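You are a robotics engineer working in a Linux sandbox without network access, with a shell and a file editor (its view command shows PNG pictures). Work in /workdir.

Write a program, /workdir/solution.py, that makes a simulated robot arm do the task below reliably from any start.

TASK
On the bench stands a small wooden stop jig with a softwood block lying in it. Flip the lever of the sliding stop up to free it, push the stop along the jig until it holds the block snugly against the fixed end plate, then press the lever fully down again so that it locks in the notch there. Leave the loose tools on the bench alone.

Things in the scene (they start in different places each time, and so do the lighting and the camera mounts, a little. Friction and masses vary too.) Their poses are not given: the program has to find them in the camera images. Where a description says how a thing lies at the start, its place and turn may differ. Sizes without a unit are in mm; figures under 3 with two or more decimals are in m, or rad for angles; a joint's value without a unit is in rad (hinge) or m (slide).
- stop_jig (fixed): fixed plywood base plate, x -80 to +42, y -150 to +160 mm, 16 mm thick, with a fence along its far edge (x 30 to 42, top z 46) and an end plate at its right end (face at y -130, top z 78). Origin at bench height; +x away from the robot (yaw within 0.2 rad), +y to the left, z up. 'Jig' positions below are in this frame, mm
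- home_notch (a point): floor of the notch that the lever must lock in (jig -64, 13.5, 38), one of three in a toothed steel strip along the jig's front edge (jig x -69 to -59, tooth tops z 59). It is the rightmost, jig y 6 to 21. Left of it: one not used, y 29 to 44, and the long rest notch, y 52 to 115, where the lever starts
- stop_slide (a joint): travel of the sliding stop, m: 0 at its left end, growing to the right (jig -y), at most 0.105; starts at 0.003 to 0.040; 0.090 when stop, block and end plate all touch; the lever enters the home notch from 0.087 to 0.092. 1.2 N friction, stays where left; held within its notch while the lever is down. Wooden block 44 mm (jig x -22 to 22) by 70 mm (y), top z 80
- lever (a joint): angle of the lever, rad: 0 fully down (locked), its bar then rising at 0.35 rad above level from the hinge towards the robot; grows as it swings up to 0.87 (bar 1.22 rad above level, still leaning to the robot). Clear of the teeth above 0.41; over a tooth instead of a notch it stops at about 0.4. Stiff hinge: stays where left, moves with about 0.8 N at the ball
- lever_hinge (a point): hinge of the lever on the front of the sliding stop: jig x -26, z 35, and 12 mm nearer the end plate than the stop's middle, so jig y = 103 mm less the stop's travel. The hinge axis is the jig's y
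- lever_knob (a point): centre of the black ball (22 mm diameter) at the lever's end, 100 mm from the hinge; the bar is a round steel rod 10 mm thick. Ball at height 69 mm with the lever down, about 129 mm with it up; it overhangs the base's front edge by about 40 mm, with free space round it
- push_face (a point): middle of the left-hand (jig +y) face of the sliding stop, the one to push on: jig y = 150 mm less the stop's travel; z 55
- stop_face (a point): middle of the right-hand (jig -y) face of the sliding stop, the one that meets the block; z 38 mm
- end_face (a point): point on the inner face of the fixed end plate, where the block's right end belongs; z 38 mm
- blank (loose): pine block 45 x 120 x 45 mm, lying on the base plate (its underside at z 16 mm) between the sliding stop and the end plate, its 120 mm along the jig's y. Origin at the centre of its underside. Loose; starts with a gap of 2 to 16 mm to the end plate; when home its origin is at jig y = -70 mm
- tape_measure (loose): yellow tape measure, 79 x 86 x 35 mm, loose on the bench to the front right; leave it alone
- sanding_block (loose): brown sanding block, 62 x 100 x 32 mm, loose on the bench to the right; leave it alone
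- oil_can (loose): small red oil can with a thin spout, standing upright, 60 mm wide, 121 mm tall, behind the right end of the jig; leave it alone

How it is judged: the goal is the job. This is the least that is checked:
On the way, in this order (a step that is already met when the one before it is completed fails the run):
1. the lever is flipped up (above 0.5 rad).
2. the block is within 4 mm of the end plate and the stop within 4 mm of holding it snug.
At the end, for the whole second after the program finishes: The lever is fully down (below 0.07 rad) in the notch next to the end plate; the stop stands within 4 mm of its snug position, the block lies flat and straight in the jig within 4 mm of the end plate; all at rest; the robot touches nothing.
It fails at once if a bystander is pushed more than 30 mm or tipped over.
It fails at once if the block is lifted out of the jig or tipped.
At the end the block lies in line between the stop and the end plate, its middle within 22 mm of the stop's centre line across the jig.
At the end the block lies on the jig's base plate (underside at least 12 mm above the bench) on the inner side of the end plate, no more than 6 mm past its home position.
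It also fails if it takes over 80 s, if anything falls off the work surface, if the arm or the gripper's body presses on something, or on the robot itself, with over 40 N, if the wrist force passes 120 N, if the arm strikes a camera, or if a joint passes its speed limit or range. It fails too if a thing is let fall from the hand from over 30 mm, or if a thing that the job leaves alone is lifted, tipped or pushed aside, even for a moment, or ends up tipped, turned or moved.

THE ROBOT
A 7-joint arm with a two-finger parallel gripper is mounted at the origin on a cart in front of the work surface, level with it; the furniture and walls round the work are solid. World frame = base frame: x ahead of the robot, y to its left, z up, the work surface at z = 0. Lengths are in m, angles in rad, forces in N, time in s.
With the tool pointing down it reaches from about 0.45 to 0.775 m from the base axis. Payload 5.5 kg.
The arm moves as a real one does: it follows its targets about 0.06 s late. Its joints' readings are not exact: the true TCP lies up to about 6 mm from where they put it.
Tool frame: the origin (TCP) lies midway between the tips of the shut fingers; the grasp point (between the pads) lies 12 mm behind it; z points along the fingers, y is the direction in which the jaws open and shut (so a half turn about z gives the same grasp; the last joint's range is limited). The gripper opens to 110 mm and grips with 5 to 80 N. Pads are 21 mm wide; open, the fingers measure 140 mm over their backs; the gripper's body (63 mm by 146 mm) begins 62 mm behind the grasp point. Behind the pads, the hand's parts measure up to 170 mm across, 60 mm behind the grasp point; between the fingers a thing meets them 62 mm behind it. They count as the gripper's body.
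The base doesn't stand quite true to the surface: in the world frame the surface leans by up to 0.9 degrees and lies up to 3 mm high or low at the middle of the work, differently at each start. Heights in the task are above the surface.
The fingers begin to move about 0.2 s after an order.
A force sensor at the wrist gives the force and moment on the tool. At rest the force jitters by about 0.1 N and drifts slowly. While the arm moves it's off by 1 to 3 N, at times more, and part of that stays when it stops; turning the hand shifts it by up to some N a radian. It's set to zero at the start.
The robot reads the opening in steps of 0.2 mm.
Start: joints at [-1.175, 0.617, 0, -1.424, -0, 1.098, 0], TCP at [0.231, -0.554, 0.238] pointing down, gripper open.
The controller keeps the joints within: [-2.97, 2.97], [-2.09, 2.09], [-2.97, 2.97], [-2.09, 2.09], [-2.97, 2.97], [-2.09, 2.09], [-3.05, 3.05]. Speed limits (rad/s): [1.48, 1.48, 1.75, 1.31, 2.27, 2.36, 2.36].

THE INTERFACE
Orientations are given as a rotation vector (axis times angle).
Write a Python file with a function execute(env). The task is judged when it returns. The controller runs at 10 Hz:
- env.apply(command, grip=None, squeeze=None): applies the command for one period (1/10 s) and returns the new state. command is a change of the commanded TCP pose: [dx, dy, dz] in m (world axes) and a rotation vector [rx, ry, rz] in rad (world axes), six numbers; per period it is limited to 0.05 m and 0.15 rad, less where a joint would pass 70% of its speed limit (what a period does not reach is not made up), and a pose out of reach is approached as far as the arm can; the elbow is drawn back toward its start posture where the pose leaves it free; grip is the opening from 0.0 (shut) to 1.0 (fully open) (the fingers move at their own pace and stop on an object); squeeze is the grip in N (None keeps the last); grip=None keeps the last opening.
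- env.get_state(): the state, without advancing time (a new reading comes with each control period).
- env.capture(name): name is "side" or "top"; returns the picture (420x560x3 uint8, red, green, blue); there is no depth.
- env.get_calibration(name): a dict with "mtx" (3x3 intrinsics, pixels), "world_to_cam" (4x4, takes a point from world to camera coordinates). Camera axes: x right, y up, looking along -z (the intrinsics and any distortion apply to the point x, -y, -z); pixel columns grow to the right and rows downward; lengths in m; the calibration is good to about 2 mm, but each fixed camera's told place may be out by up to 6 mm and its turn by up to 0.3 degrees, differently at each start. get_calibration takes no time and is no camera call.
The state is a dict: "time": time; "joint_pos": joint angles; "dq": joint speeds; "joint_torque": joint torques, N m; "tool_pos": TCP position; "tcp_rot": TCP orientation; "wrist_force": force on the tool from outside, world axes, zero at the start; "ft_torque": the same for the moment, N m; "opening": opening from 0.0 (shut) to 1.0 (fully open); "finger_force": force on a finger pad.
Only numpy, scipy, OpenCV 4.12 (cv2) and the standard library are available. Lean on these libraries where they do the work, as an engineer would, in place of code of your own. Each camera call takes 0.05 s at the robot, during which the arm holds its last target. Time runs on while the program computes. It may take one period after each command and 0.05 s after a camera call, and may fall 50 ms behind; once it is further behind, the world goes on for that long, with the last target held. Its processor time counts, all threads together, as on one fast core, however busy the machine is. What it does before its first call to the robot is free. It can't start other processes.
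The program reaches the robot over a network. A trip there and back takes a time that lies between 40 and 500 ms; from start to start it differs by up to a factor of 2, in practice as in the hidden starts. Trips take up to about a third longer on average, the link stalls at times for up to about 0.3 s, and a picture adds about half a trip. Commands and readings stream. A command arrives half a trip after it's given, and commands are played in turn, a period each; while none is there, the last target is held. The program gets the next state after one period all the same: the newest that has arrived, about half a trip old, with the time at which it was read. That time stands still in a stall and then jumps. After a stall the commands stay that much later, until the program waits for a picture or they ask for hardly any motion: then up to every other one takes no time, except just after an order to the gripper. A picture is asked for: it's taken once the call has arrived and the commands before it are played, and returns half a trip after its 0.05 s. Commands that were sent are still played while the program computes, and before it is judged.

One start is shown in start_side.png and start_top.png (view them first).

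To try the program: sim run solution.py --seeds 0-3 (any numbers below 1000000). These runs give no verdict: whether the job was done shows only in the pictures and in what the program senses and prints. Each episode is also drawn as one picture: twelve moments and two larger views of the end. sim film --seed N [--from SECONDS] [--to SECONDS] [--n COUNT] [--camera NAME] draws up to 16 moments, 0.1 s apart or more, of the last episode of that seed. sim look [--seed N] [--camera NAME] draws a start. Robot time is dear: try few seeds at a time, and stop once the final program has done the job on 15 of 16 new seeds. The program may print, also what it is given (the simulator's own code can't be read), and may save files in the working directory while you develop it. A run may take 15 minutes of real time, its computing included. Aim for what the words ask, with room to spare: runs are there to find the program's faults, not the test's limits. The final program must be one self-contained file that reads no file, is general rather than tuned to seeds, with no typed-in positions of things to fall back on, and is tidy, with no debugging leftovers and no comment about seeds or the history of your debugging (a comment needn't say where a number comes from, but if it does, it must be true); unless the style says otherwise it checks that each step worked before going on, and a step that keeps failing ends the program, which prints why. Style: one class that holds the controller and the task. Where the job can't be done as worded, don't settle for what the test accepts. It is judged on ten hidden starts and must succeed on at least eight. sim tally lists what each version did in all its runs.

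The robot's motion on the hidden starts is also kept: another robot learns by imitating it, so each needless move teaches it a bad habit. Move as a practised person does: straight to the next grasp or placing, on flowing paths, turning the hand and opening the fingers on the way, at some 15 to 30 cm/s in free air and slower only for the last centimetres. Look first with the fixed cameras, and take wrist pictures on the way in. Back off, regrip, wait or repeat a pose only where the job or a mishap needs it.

View /workdir/start_side.png

View /workdir/start_top.png

```bash
cd /workdir; ls -la; sim --help; sim run --help; sim look --help; sim film --help; nproc; python3 -V
```

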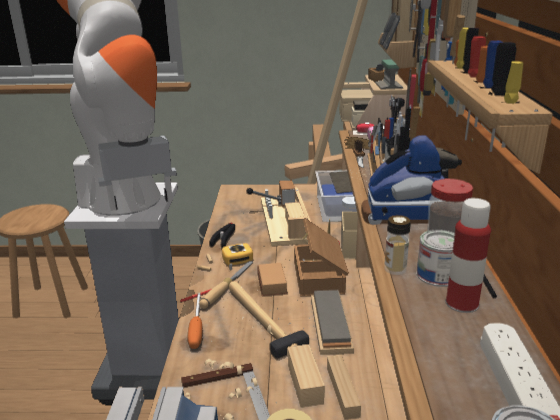

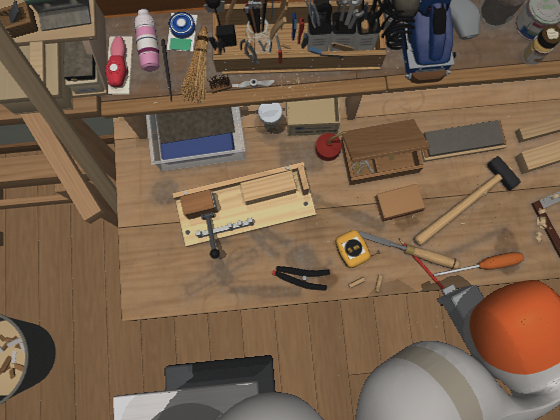

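```text
total 660
drwxr-xr-x  3 agent agent   4096 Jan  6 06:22 .
drwxr-xr-x 23 root  root    4096 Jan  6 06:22 ..
drwxr-xr-x  2 agent agent   4096 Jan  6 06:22 pics
-rw-r--r--  1 agent agent 331300 Jan  1  1970 start_side.png
-rw-r--r--  1 agent agent 327751 Jan  1  1970 start_top.png
usage: sim [-h] {run,look,film,tally} ...

positional arguments:
  {run,look,film,tally}

options:
  -h, --help            show this help message and exit
usage: sim run [-h] [--seeds SEEDS] [--film] program

positional arguments:
  program

options:
  -h, --help     show this help message and exit
  --seeds SEEDS
  --film
usage: sim look [-h] [--seed SEED] [--camera CAMERA]

options:
  -h, --help       show this help message and exit
  --seed SEED
  --camera CAMERA
usage: sim film [-h] [--seed SEED] [--from START] [--to STOP] [--n N]
                [--camera CAMERA]

options:
  -h, --help       show this help message and exit
  --seed SEED
  --from START
  --to STOP
  --n N
  --camera CAMERA
4
Python 3.13.15
```

```bash
cd /workdir; ls pics; mkdir -p data; cat > probe.py <<'E'
import numpy as np, cv2, pickle, time, os
def execute(env):
    s=env.get_state(); print(s)
    d={'s':s}
    for n in ('top','side'):
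        d[n]=env.capture(n); d[n+'_cal']=env.get_calibration(n); print(d[n+'_cal'], env.get_state()['time'])
    i=len(os.listdir('/workdir/data'))
    pickle.dump(d,open('/workdir/data/p%d_%d.pkl'%(i,int(abs(d['top_cal']['world_to_cam'][0][3])*1e6)),'wb'))
E
sim run probe.py --seeds 0-1; ls data pics; sim look --seed 2; sim look --seed 3 --camera top; ls pics
```

```bash
cd /workdir; python3 -c "
import cv2
a=cv2.imread('start_top.png')[130:290,150:350]; b=cv2.imread('start_side.png')[150:310,200:400]
cv2.imwrite('z.png',cv2.vconcat([cv2.resize(x,None,fx=5,fy=5,interpolation=cv2.INTER_CUBIC) for x in (a,b)]))"
```

View /workdir/z.png

```text
seed 0: ran (2.07 s)
  peaks (forces smoothed over 0.04 s; joint_speed as a share of its limit): {'wrist_N': 0.03, 'joint_speed': 0.0}
  printed:
    {'time': 0.0, 'joint_pos': array([-1.17500775e+00,  6.17295859e-01,  1.49866845e-05, -1.42439664e+00,
           -1.77211046e-07,  1.09827820e+00,  1.45465730e-05]), 'dq': array([-6.70156331e-04, -1.76639106e-05, -7.04515719e-04,  5.84499231e-06,
            6.96966769e-05,  7.16176582e-04, -3.28124115e-05]), 'joint_torque': array([-1.65896506e-01, -5.97820111e+01, -6.25284680e-01,  2.48400169e+01,
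           -6.58624202e-01, -4.05932988e-02,  8.33837863e-03]), 'tool_pos': array([ 0.23134243, -0.553644  ,  0.23751394]), 'tcp_rot': array([ 1.74059005e+00,  2.61370208e+00, -1.40041329e-03]), 'wrist_force': array([0., 0., 0.]), 'ft_torque': array([-0.00307815, -0.00199106, -0.00463003]), 'finger_force': 0.0, 'opening': 1.000343891402715}
    {'mtx': array([[588.24911984,   0.        , 287.75676508],
           [  0.        , 588.24911984, 200.41813108],
           [  0.        ,   0.        ,   1.        ]]), 'world_to_cam': array([[ 0.00258031, -0.99997909, -0.00593039, -0.23583817],
           [ 0.98222268,  0.00142125,  0.18771409, -0.53845828],
           [-0.18770173, -0.00630932,  0.98220581, -1.29020238],
           [ 0.        ,  0.        ,  0.        ,  1.        ]])} 0.2667
    {'mtx': array([[560.5558035 ,   0.        , 272.66795031],
           [  0.        , 560.5558035 , 214.20916435],
           [  0.        ,   0.        ,   1.        ]]), 'world_to_cam': array([[ 0.99962063,  0.01763194, -0.0211594 , -0.50782725],
           [ 0.01206473,  0.4103039 ,  0.91186904,  0.0279663 ],
           [ 0.0247598 , -0.91177839,  0.40993551, -1.86904283],
           [ 0.        ,  0.        ,  0.        ,  1.        ]])} 0.6583
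seed 1: ran (1.97 s)
  peaks (forces smoothed over 0.04 s; joint_speed as a share of its limit): {'wrist_N': 0.04, 'joint_speed': 0.0}
  printed:
    {'time': 0.0, 'joint_pos': array([-1.17499826e+00,  6.17304543e-01,  1.76037724e-06, -1.42440593e+00,
            2.63020265e-06,  1.09830298e+00, -3.95939420e-06]), 'dq': array([-6.01991264e-04, -6.43263370e-05,  7.33428432e-04,  3.38535207e-04,
            1.82535900e-04,  6.64880321e-06,  3.70453601e-04]), 'joint_torque': array([ 7.18538533e-01, -5.98997095e+01, -1.90700764e-01,  2.47900020e+01,
           -6.05095597e-01, -2.45844148e-02,  8.18762437e-03]), 'tool_pos': array([ 0.23133672, -0.55363294,  0.2375054 ]), 'tcp_rot': array([ 1.74059054e+00,  2.61374797e+00, -1.36997939e-03]), 'wrist_force': array([0., 0., 0.]), 'ft_torque': array([ 0.00456896, -0.01045356,  0.00309279]), 'finger_force': 0.0, 'opening': 1.000343891402715}
    {'mtx': array([[588.24911984,   0.        , 287.75676508],
           [  0.        , 588.24911984, 200.41813108],
           [  0.        ,   0.        ,   1.        ]]), 'world_to_cam': array([[-0.01901105, -0.99980834,  0.00467553, -0.24191988],
           [ 0.98826772, -0.01808239,  0.15165729, -0.51105002],
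           [-0.15154368,  0.00750384,  0.98842208, -1.29869769],
           [ 0.        ,  0.        ,  0.        ,  1.        ]])} 0.2417
    {'mtx': array([[560.5558035 ,   0.        , 272.66795031],
           [  0.        , 560.5558035 , 214.20916435],
           [  0.        ,   0.        ,   1.        ]]), 'world_to_cam': array([[ 0.999203  ,  0.03258182, -0.0230604 , -0.50716731],
           [ 0.00621721,  0.44362843,  0.89618924,  0.0644956 ],
           [ 0.03942973, -0.89561836,  0.44307229, -1.87894936],
           [ 0.        ,  0.        ,  0.        ,  1.        ]])} 0.55
2 run
data:
p0_241919.pkl
p1_235838.pkl

pics:
picture: /workdir/pics/look_1.png
picture: /workdir/pics/look_2.png
look_1.png
look_2.png
```

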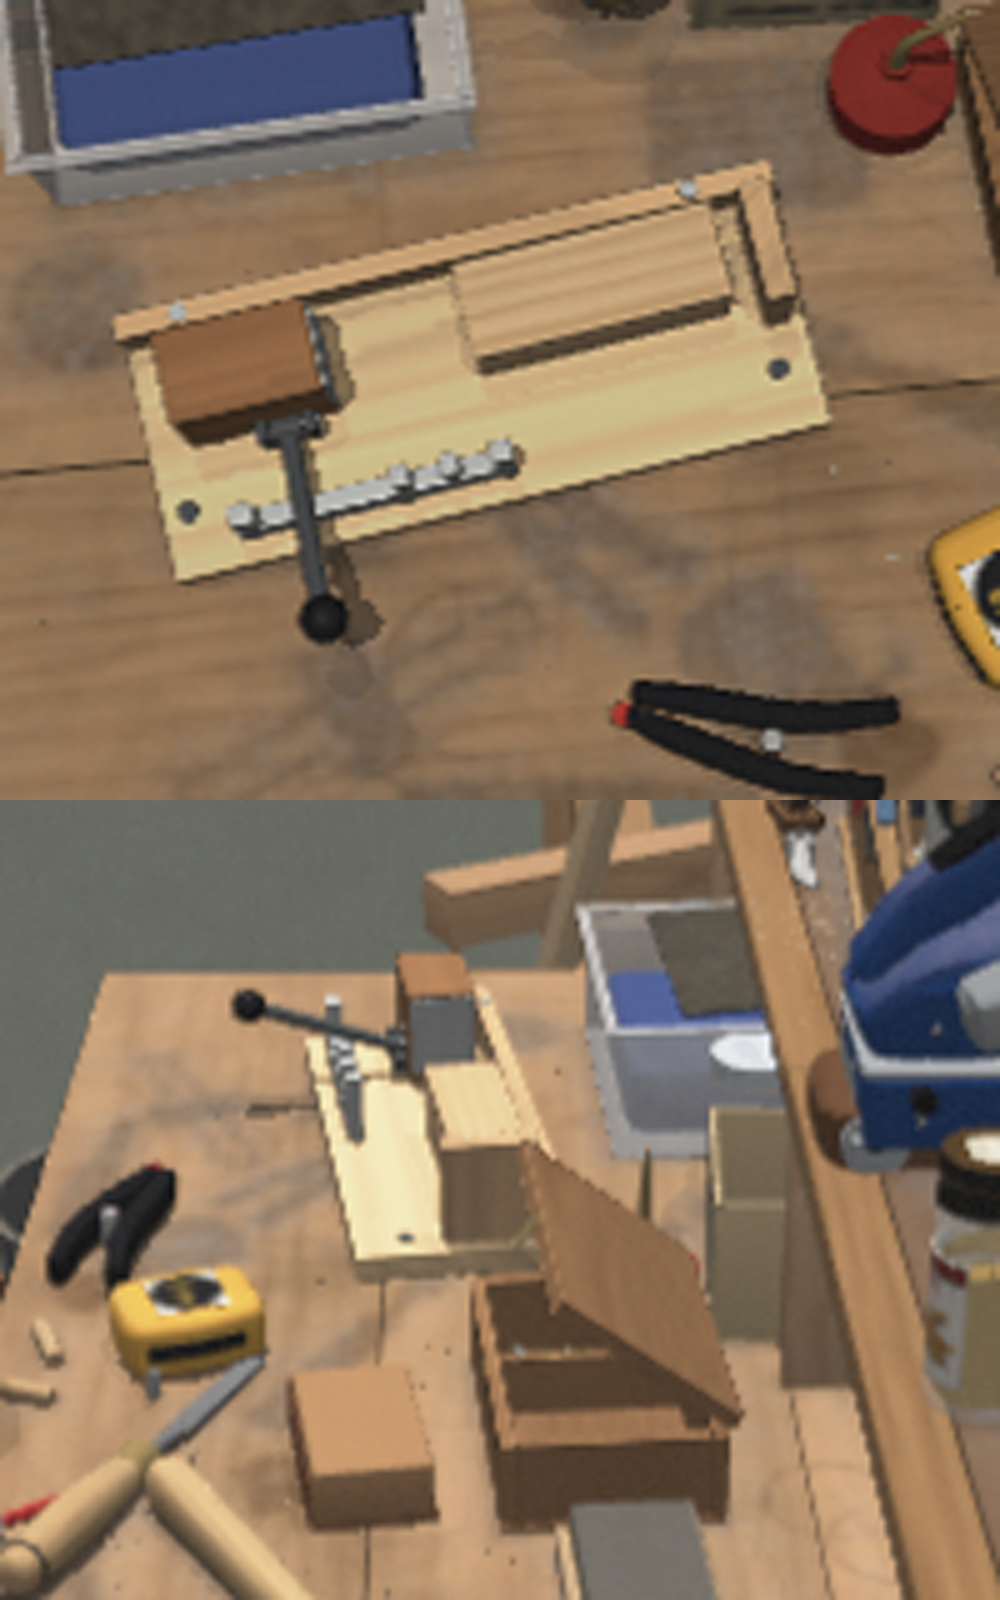

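View /workdir/pics/look_1.png

View /workdir/pics/look_2.png

```bash
cd /workdir; sim tally; python3 -c "
import cv2;print(cv2.imread('pics/look_1.png').shape,cv2.imread('pics/look_2.png').shape)"
```

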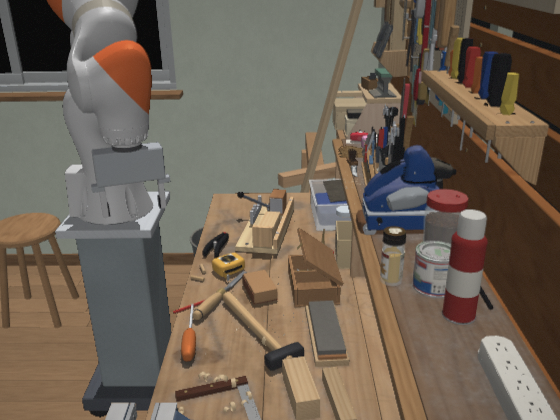

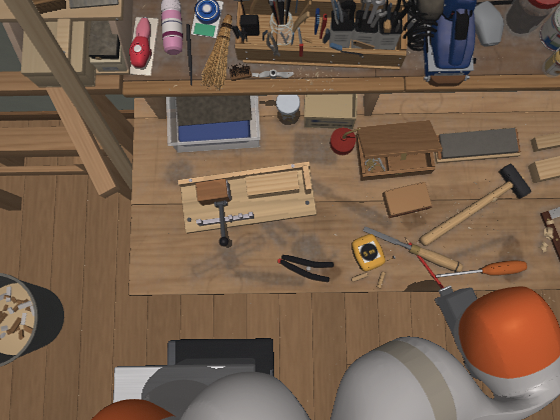

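```text
version 1, probe.py: 2 runs, on seeds 0-1; peak wrist force 0 N, highest fall 0 mm, largest shift of a thing to be left alone 0 mm
The program as it stands hasn't run.
(420, 560, 3) (420, 560, 3)
```

```bash
cd /workdir; sed -i 's/; print(s)//; s/print(d\[n+._cal.\], /print(/' probe.py; sim run probe.py --seeds 2-9 | grep -v peaks | tr '\n' ' '; python3 -c "
import cv2,pickle,glob,numpy as np
T=[];S=[]
for f in sorted(glob.glob('data/p*.pkl')):
    d=pickle.load(open(f,'rb')); T.append(cv2.resize(d['top'][130:290,150:350,::-1],None,fx=2,fy=2)); S.append(cv2.resize(d['side'][150:270,190:340,::-1],(400,320)))
cv2.imwrite('z.png',cv2.vconcat([cv2.hconcat(T[:5]),cv2.hconcat(T[5:]),cv2.hconcat(S[:5]),cv2.hconcat(S[5:])]))"
```

View /workdir/z.png

```text
seed 2: ran (1.94 s)   printed:     0.2667     0.5667 seed 3: ran (2.09 s)   printed:     0.2917     0.6833 seed 4: ran (2.3 s)   printed:     0.3083     0.8583 seed 5: ran (2.31 s)   printed:     0.45     0.8833 seed 6: ran (2.12 s)   printed:     0.2667     0.7 seed 7: ran (2.39 s)   printed:     0.4417     0.9333 seed 8: ran (2.45 s)   printed:     0.4083     0.9917 seed 9: ran (2.14 s)   printed:     0.325     0.725 8 run
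```

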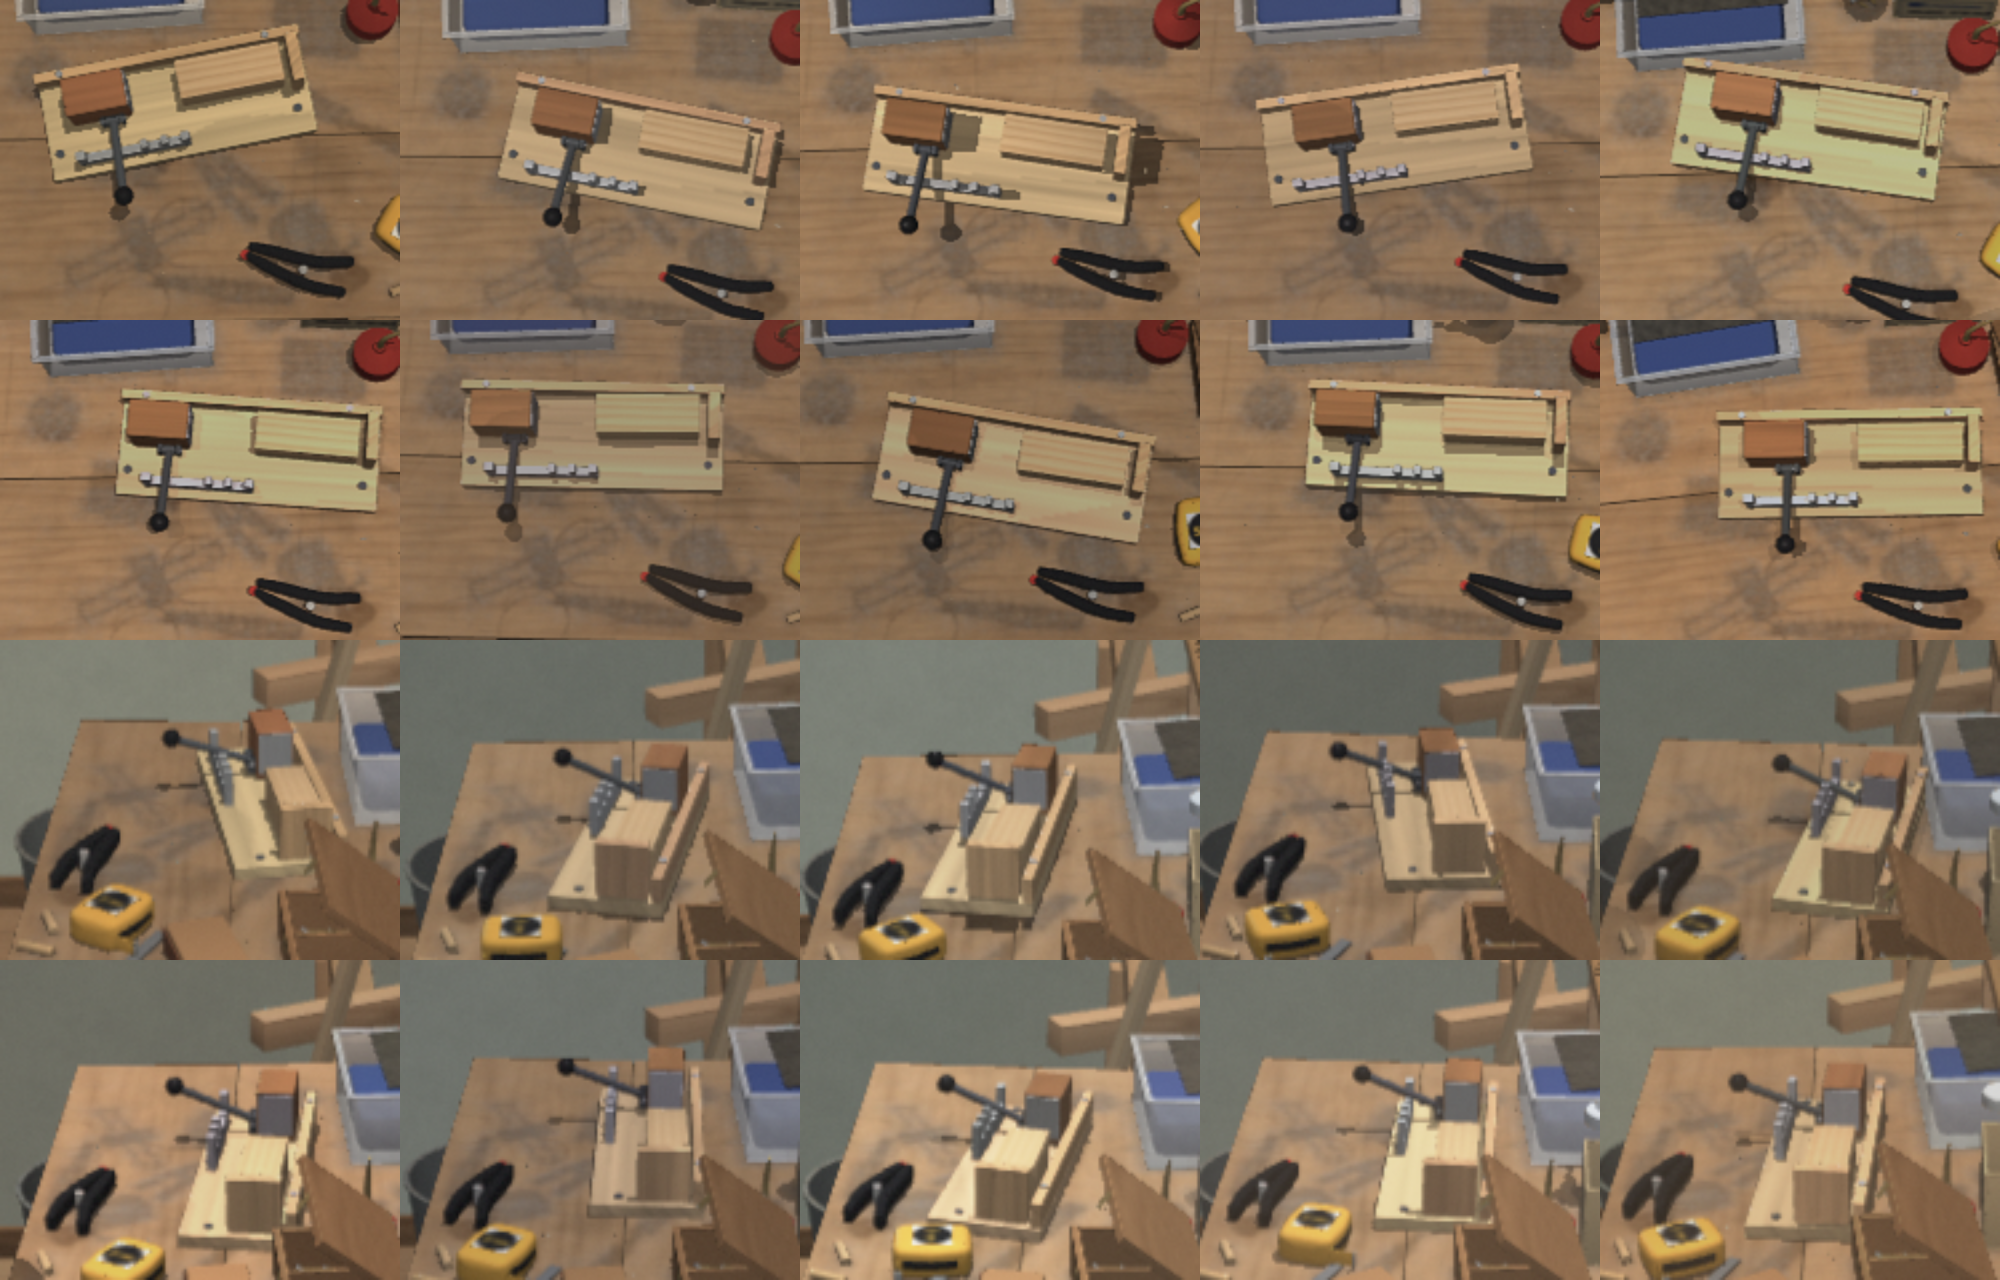

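```bash
cd /workdir; cat > v.py <<'E'
import cv2,pickle,glob,numpy as np
def proj(cal,P):
    P=np.asarray(P,float); c=P@cal['world_to_cam'][:3,:3].T+cal['world_to_cam'][:3,3]
    c=c*[1,-1,-1]; u=c@cal['mtx'].T; return u[...,:2]/u[...,2:]
R=[]
for f in sorted(glob.glob('data/p*.pkl')):
    d=pickle.load(open(f,'rb'))
    X,Y=np.meshgrid(np.arange(.75,.42,-.001),np.arange(.15,-.35,-.001),indexing='ij')
    uv=proj(d['top_cal'],np.stack([X,Y,0*X+.016],-1)).astype('f4')
    r=cv2.remap(d['top'],uv[...,0],uv[...,1],cv2.INTER_CUBIC).astype('f4')
    ch=(r[...,0]-r[...,2])/(r[...,0]+r[...,2]+1)
    R.append(cv2.hconcat([r[...,::-1].astype('u1'),cv2.cvtColor(np.clip(ch*500+50,0,255).astype('u1'),cv2.COLOR_GRAY2BGR)]))
    for n in('top','side'):print(np.linalg.inv(d[n+'_cal']['world_to_cam'])[:3,3].round(3),end='')
    print()
cv2.imwrite('z.png',cv2.hconcat([cv2.vconcat(R[:5]),cv2.vconcat(R[5:])]))
E
python3 v.py
```

View /workdir/z.png

```text
[ 0.304 -0.241  1.362][ 0.58  -1.695  0.763]
[ 0.287 -0.243  1.367][ 0.554 -1.707  0.73 ]
[ 0.269 -0.264  1.387][ 0.574 -1.708  0.742]
[ 0.268 -0.256  1.377][ 0.542 -1.706  0.746]
[ 0.301 -0.241  1.361][ 0.567 -1.692  0.77 ]
[ 0.264 -0.262  1.385][ 0.582 -1.715  0.729]
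[ 0.286 -0.266  1.392][ 0.564 -1.708  0.762]
[ 0.279 -0.25   1.356][ 0.55  -1.728  0.717]
[ 0.275 -0.241  1.385][ 0.58  -1.716  0.753]
[ 0.269 -0.236  1.379][ 0.586 -1.691  0.758]
```

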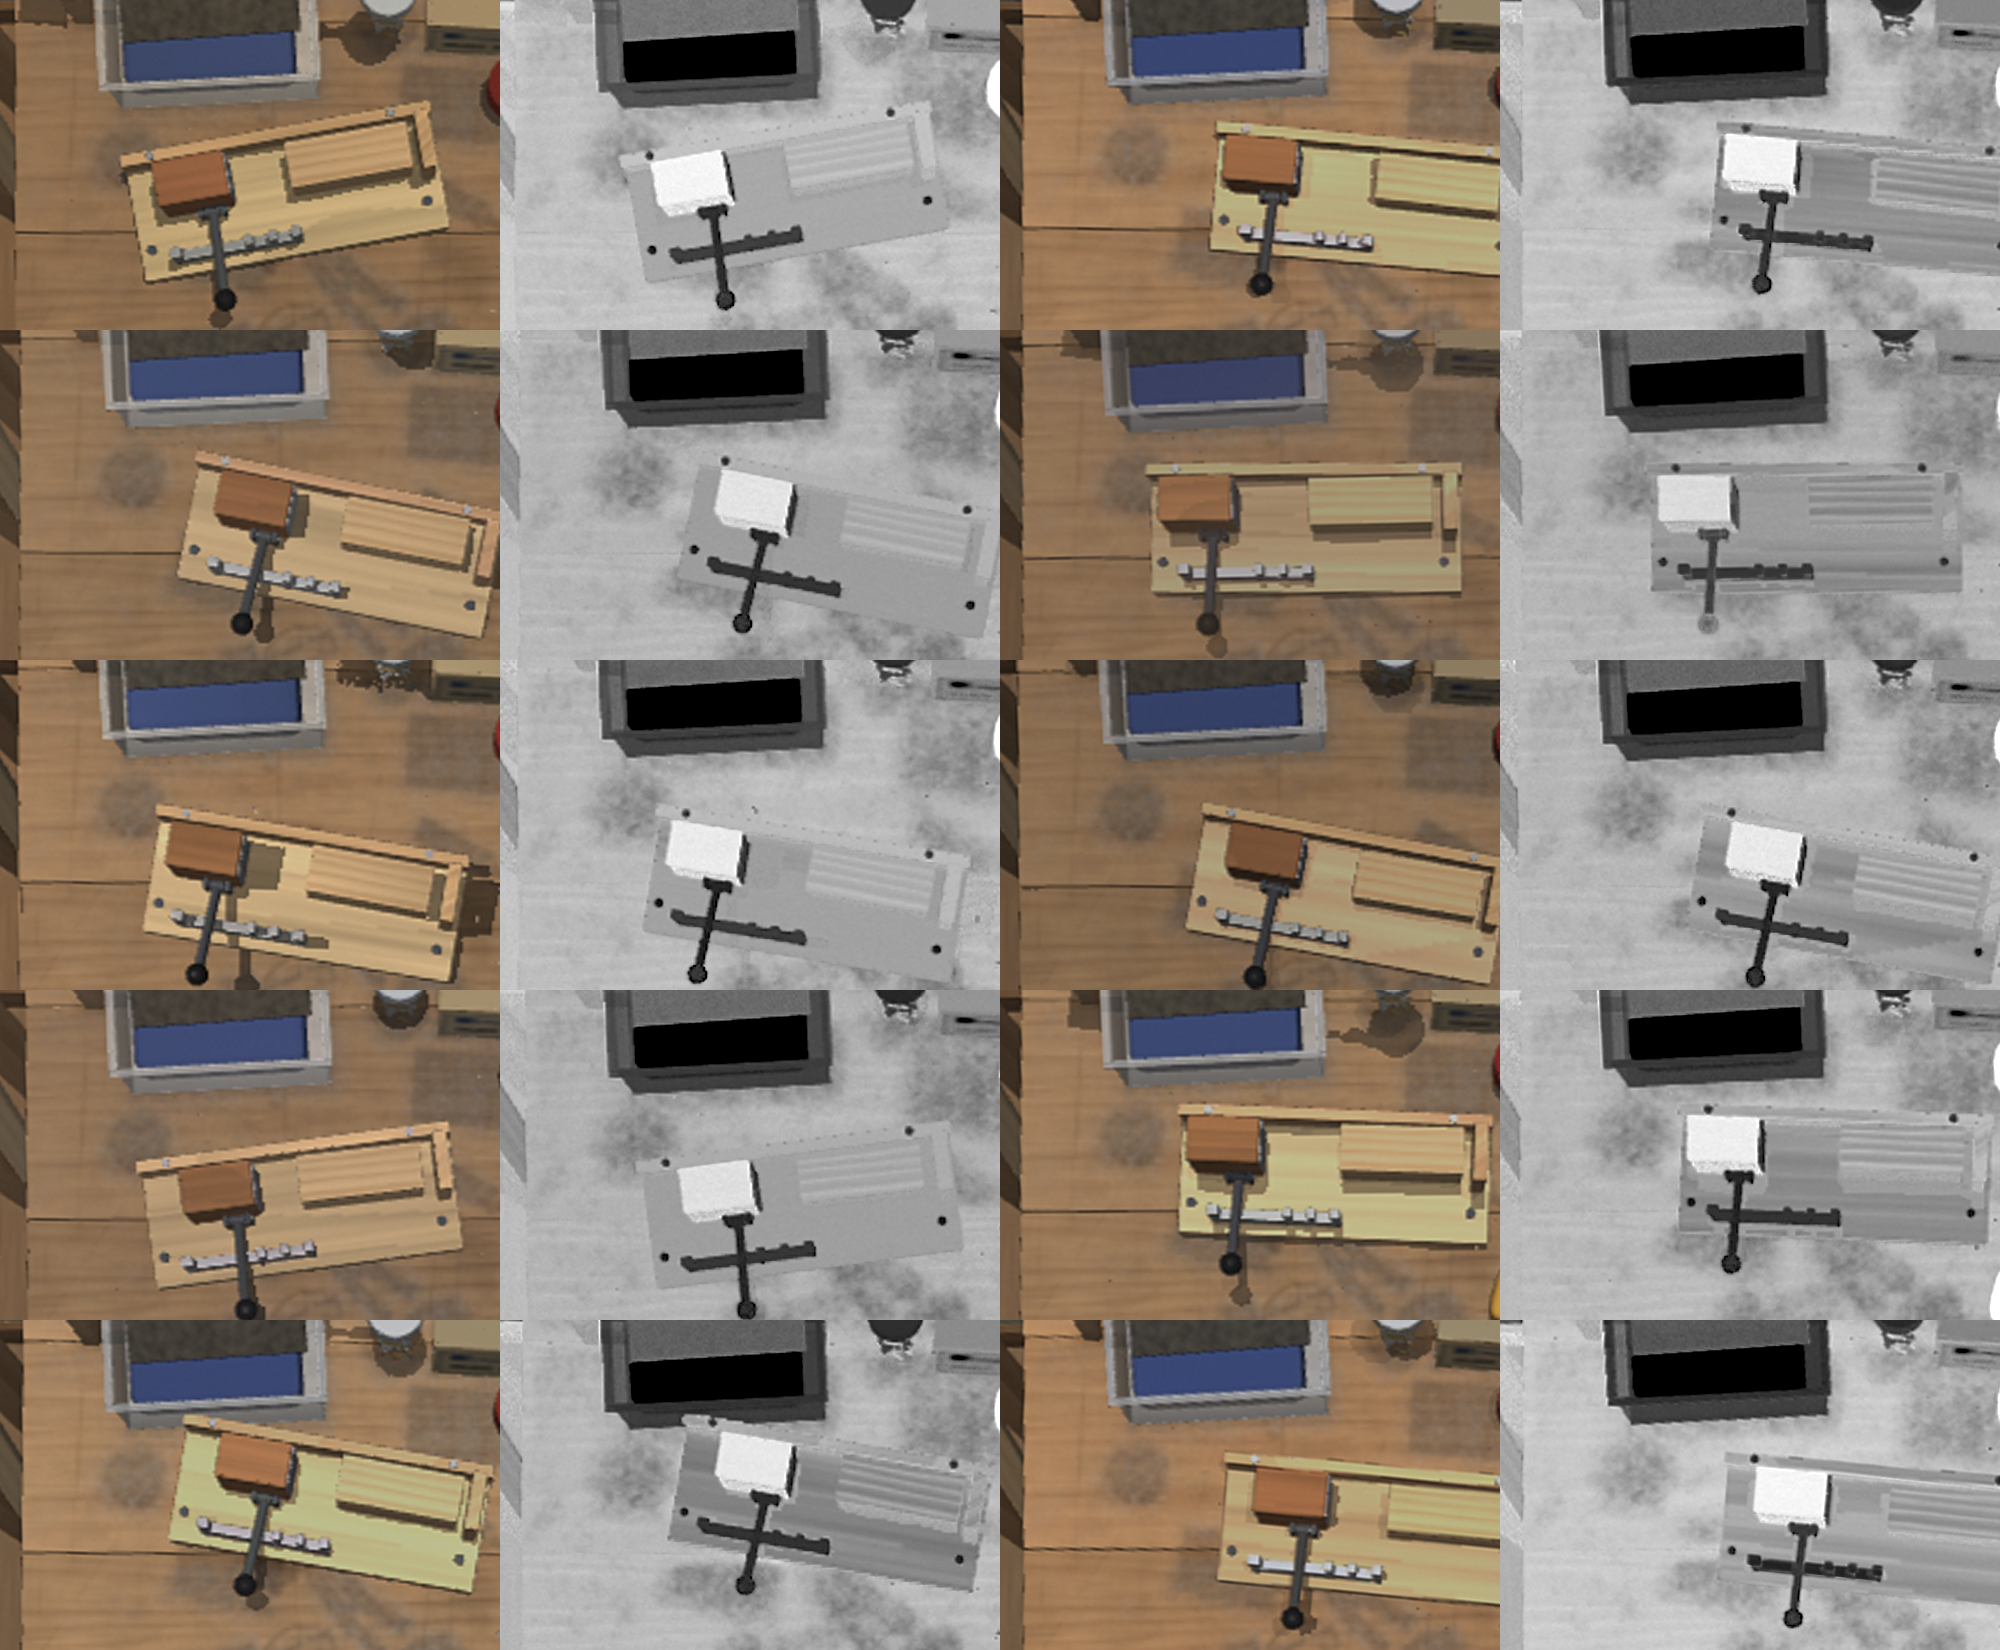

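```bash
cd /workdir; cat > vis.py <<'E'
import cv2, numpy as np
from itertools import product
from scipy.optimize import least_squares
from scipy.spatial.transform import Rotation
MM=1e-3
def box(x,y,z): return np.array(list(product(x,y,z)),float)*MM
def disc(x,y,z,r):
    a=np.linspace(0,2*np.pi,12,endpoint=False)
    return np.c_[x+r*np.cos(a),y+r*np.sin(a),np.full(12,z)]*MM
_i=np.arange(80)+.5; _z=1-_i/40; _a=_i*2.39996
SPHERE=np.c_[np.sqrt(1-_z**2)*np.cos(_a),np.sqrt(1-_z**2)*np.sin(_a),_z]*1.01
def proj(cal,P):
    T=cal['world_to_cam']; u=((np.asarray(P)@T[:3,:3].T+T[:3,3])*[1,-1,-1])@cal['mtx'].T
    return u[...,:2]/u[...,2:]
def chroma(im):
    r=im.astype('f4'); return (r[...,0]-r[...,2])/(r[...,0]+r[...,2]+10)
G=dict(sx=-50,sl=148,sr=-132,fl=130,fr=-110,post=72,pe=123,se=-2)
def knob(t,q): return np.array([-.026-.1*np.cos(.35+q),.103-t,.035+.1*np.sin(.35+q)])
def parts(t,q=0,G=G):
    h=np.array([-.026,.103-t,.035]);k=knob(t,q); y=-t/MM
    P=[(1,box((-80,42),(-150,160),(0,16))),(1,box((30,42),(-150,160),(16,46))),
       (2,box((-22,22),(80+y,150+y),(18,80))),(3,box((-20,20),(77+y,80+y),(18,78))),(3,box((-32,-22),(90+y,116+y),(28,42))),
       (3,disc(G['sx'],G['sl'],17,5)),(3,disc(G['sx'],G['sr'],17,5)),(3,disc(36,G['fl'],47,4)),(3,disc(36,G['fr'],47,4)),
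       (3,box((-69,-59),(G['se'],G['pe']),(16,38)))]
    P+=[(3,box((-69,-59),yy,(38,59))) for yy in((G['se'],6),(21,29),(44,52))]+[(3,box((-69,-59),(115,G['pe']),(38,G['post'])))]
    P+=[(3,np.r_[h+.005*SPHERE,k+.005*SPHERE]),(3,k+.011*SPHERE)]
    return P
def render(cal,P,o,shape,n,ss=4):
    im=np.zeros((shape[0]*ss,shape[1]*ss,n),'u1')
    for l,p in P:
        uv=(proj(cal,p)-o+.5)*ss-.5
        cv2.fillConvexPoly(im,cv2.convexHull(np.round(uv*16).astype('i4')),[255*(i==l-1) for i in range(n)],cv2.LINE_AA,4)
    return cv2.resize(im,shape[::-1],interpolation=cv2.INTER_AREA).astype('f4').reshape(*shape,n)/255
def world(p,P): return P@Rotation.from_rotvec([0,0,p[2]]).as_matrix().T+[p[0],p[1],0]
def coarse(im,cal):
    st=.003; xs=np.arange(.3,.9,st); ys=np.arange(-.6,.5,st)
    X,Y=np.meshgrid(xs,ys,indexing='ij'); uv=proj(cal,np.stack([X,Y,0*X+.05],-1)).astype('f4')
    plan=cv2.GaussianBlur(cv2.remap(chroma(im),uv,None,cv2.INTER_LINEAR,borderMode=cv2.BORDER_REPLICATE),(0,0),1)
    best=(-1,)
    o=np.array([-.16,-.06])
    for yaw,t in product(np.linspace(-.24,.24,7),(.005,.02,.035)):
        T=np.zeros((70,76),'f4')
        for l,p in parts(t):
            cv2.fillConvexPoly(T,cv2.convexHull(np.round((world([0,0,yaw],p)[:,:2]-o)[:,::-1]/st*16).astype('i4')),[0,0,.6,-1][l],8,4)
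        _,s,_,(j,i)=cv2.minMaxLoc(cv2.matchTemplate(plan,cv2.GaussianBlur(T,(0,0),1),cv2.TM_CCOEFF_NORMED))
        best=max(best,(s,xs[i]-o[0],ys[j]-o[1],yaw,t))
    return best
def fit(im,cal,p,G=G,free=()):
    uv=proj(cal,world(p,box((-145,50),(-160,170),(0,80)))); o=uv.min(0).astype(int); e=uv.max(0).astype(int)
    C=chroma(im)[o[1]:e[1],o[0]:e[0]]
    def hp(a,s): return cv2.GaussianBlur(a,(0,0),s)-cv2.blur(a,(15,15))
    def res(v,s,obs):
        g=dict(G,**{k:x*1e3 for k,x in zip(free,v[4:])})
        L=hp(render(cal,[(l,world(v,P)) for l,P in parts(v[3],0,g)],o,C.shape,3),s).reshape(-1,3)
        return L@np.linalg.solve(L.T@L,L.T@obs)-obs
    v=np.r_[p,[G[k]*1e-3 for k in free]]; h=np.r_[.001,.001,.006,.001,[.001]*len(free)]
    for s in (2,.7):
        obs=hp(C,s).ravel()
        for it in range(4 if not free else 8):
            r=res(v,s,obs); J=np.stack([(res(v+d,s,obs)-res(v-d,s,obs))/2 for d in np.diag(h)],1)
            v=v-np.linalg.lstsq(J,r,rcond=None)[0]*h
    return v,1-r.var()/obs.var()
if __name__=='__main__':
    import glob,pickle,time
    R=[];V=[]
    for f in sorted(glob.glob('data/p*.pkl')):
        d=pickle.load(open(f,'rb')); im,cal=d['top'],d['top_cal']
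        t0=time.time();b=coarse(im,cal);t1=time.time();v,s=fit(im,cal,np.array(b[1:]));t2=time.time()
        w,s2=fit(im,cal,v,free=tuple(G));V.append(w[4:])
        print(np.round(b,3),v.round(4),round(s,2),round(t1-t0,2),round(t2-t1,2),(w[4:]*1e3).round(1),round(s2,2))
        o=proj(cal,world(v,np.array([-.04,0,.03]))).astype(int)-[80,45]
        z=cv2.resize(im[o[1]:o[1]+100,o[0]:o[0]+160,::-1],None,fx=4,fy=4,interpolation=cv2.INTER_CUBIC)
        for l,P in parts(v[3]): cv2.polylines(z,[cv2.convexHull(((proj(cal,world(v,P))-o+.5)*4-.5).round().astype('i4'))],True,(0,255,0))
        R.append(z)
    print(np.median(V,0)*1e3)
    cv2.imwrite('z.png',cv2.vconcat([cv2.hconcat(R[i:i+3]) for i in (0,3,6)]))
E
OMP_NUM_THREADS=1 python3 vis.py
```

View /workdir/z.png

```text
[ 0.875  0.574 -0.144  0.16   0.02 ] [ 0.5759 -0.1385  0.1781  0.0235] 0.66 0.11 0.32 [ -50.2  148.2 -131.6  129.5 -109.5   56.5  125.1   -2.6] 0.57
[ 0.844  0.553 -0.201 -0.16   0.02 ] [ 0.5506 -0.1996 -0.1986  0.0229] 0.67 0.11 0.33 [ -50.3  148.6 -133.   130.3 -110.8   54.4  126.3   -3.3] 0.6
[ 0.853  0.529 -0.168 -0.16   0.005] [ 0.5325 -0.1635 -0.1652  0.0129] 0.58 0.12 0.35 [ -50.4  149.2 -132.2  130.7 -110.1   54.2  126.7   -1.8] 0.6
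[ 0.879  0.55  -0.153  0.16   0.035] [ 0.5521 -0.1543  0.1331  0.0344] 0.66 0.11 0.34 [ -50.1  147.8 -132.   129.6 -110.1   55.8  125.7   -2.8] 0.72
[ 0.816  0.583 -0.186 -0.16   0.035] [ 0.5831 -0.1879 -0.1703  0.0349] 0.4 0.1 0.32 [ -50.2  148.4 -131.6  130.  -109.3   52.4  126.1   -1.5] 0.4
[ 0.818  0.565 -0.225 -0.08   0.005] [ 0.5669 -0.2253 -0.0912  0.0051] 0.7 0.1 0.31 [ -50.1  147.6 -131.8  129.2 -109.8   56.3  125.1   -2.8] 0.66
[ 0.819  0.568 -0.162  0.     0.005] [ 0.5692 -0.161   0.0014  0.0075] 0.72 0.1 0.3 [ -51.1  148.8 -132.6  130.2 -110.6   58.5  126.    -2.3] 0.72
[ 0.796  0.532 -0.21  -0.16   0.02 ] [ 0.5317 -0.2067 -0.1787  0.0264] 0.5 0.12 0.4 [ -50.1  149.  -132.1  130.6 -110.2   52.7  126.4   -1.3] 0.49
[ 0.84   0.577 -0.192 -0.08   0.005] [ 0.5827 -0.1904 -0.0394  0.0041] 0.61 0.1 0.31 [ -50.2  148.3 -132.   130.1 -109.6   58.6  125.1   -2.1] 0.63
[ 0.852  0.556 -0.237 -0.08   0.02 ] [ 0.557  -0.2335 -0.0853  0.0254] 0.76 0.09 0.3 [ -50.5  148.2 -132.1  130.  -110.1   56.8  126.7   -2.6] 0.78
[ -50.22580272  148.30501469 -132.04382374  130.04884896 -110.11931119
   56.03698889  126.0587578    -2.45008582]
```

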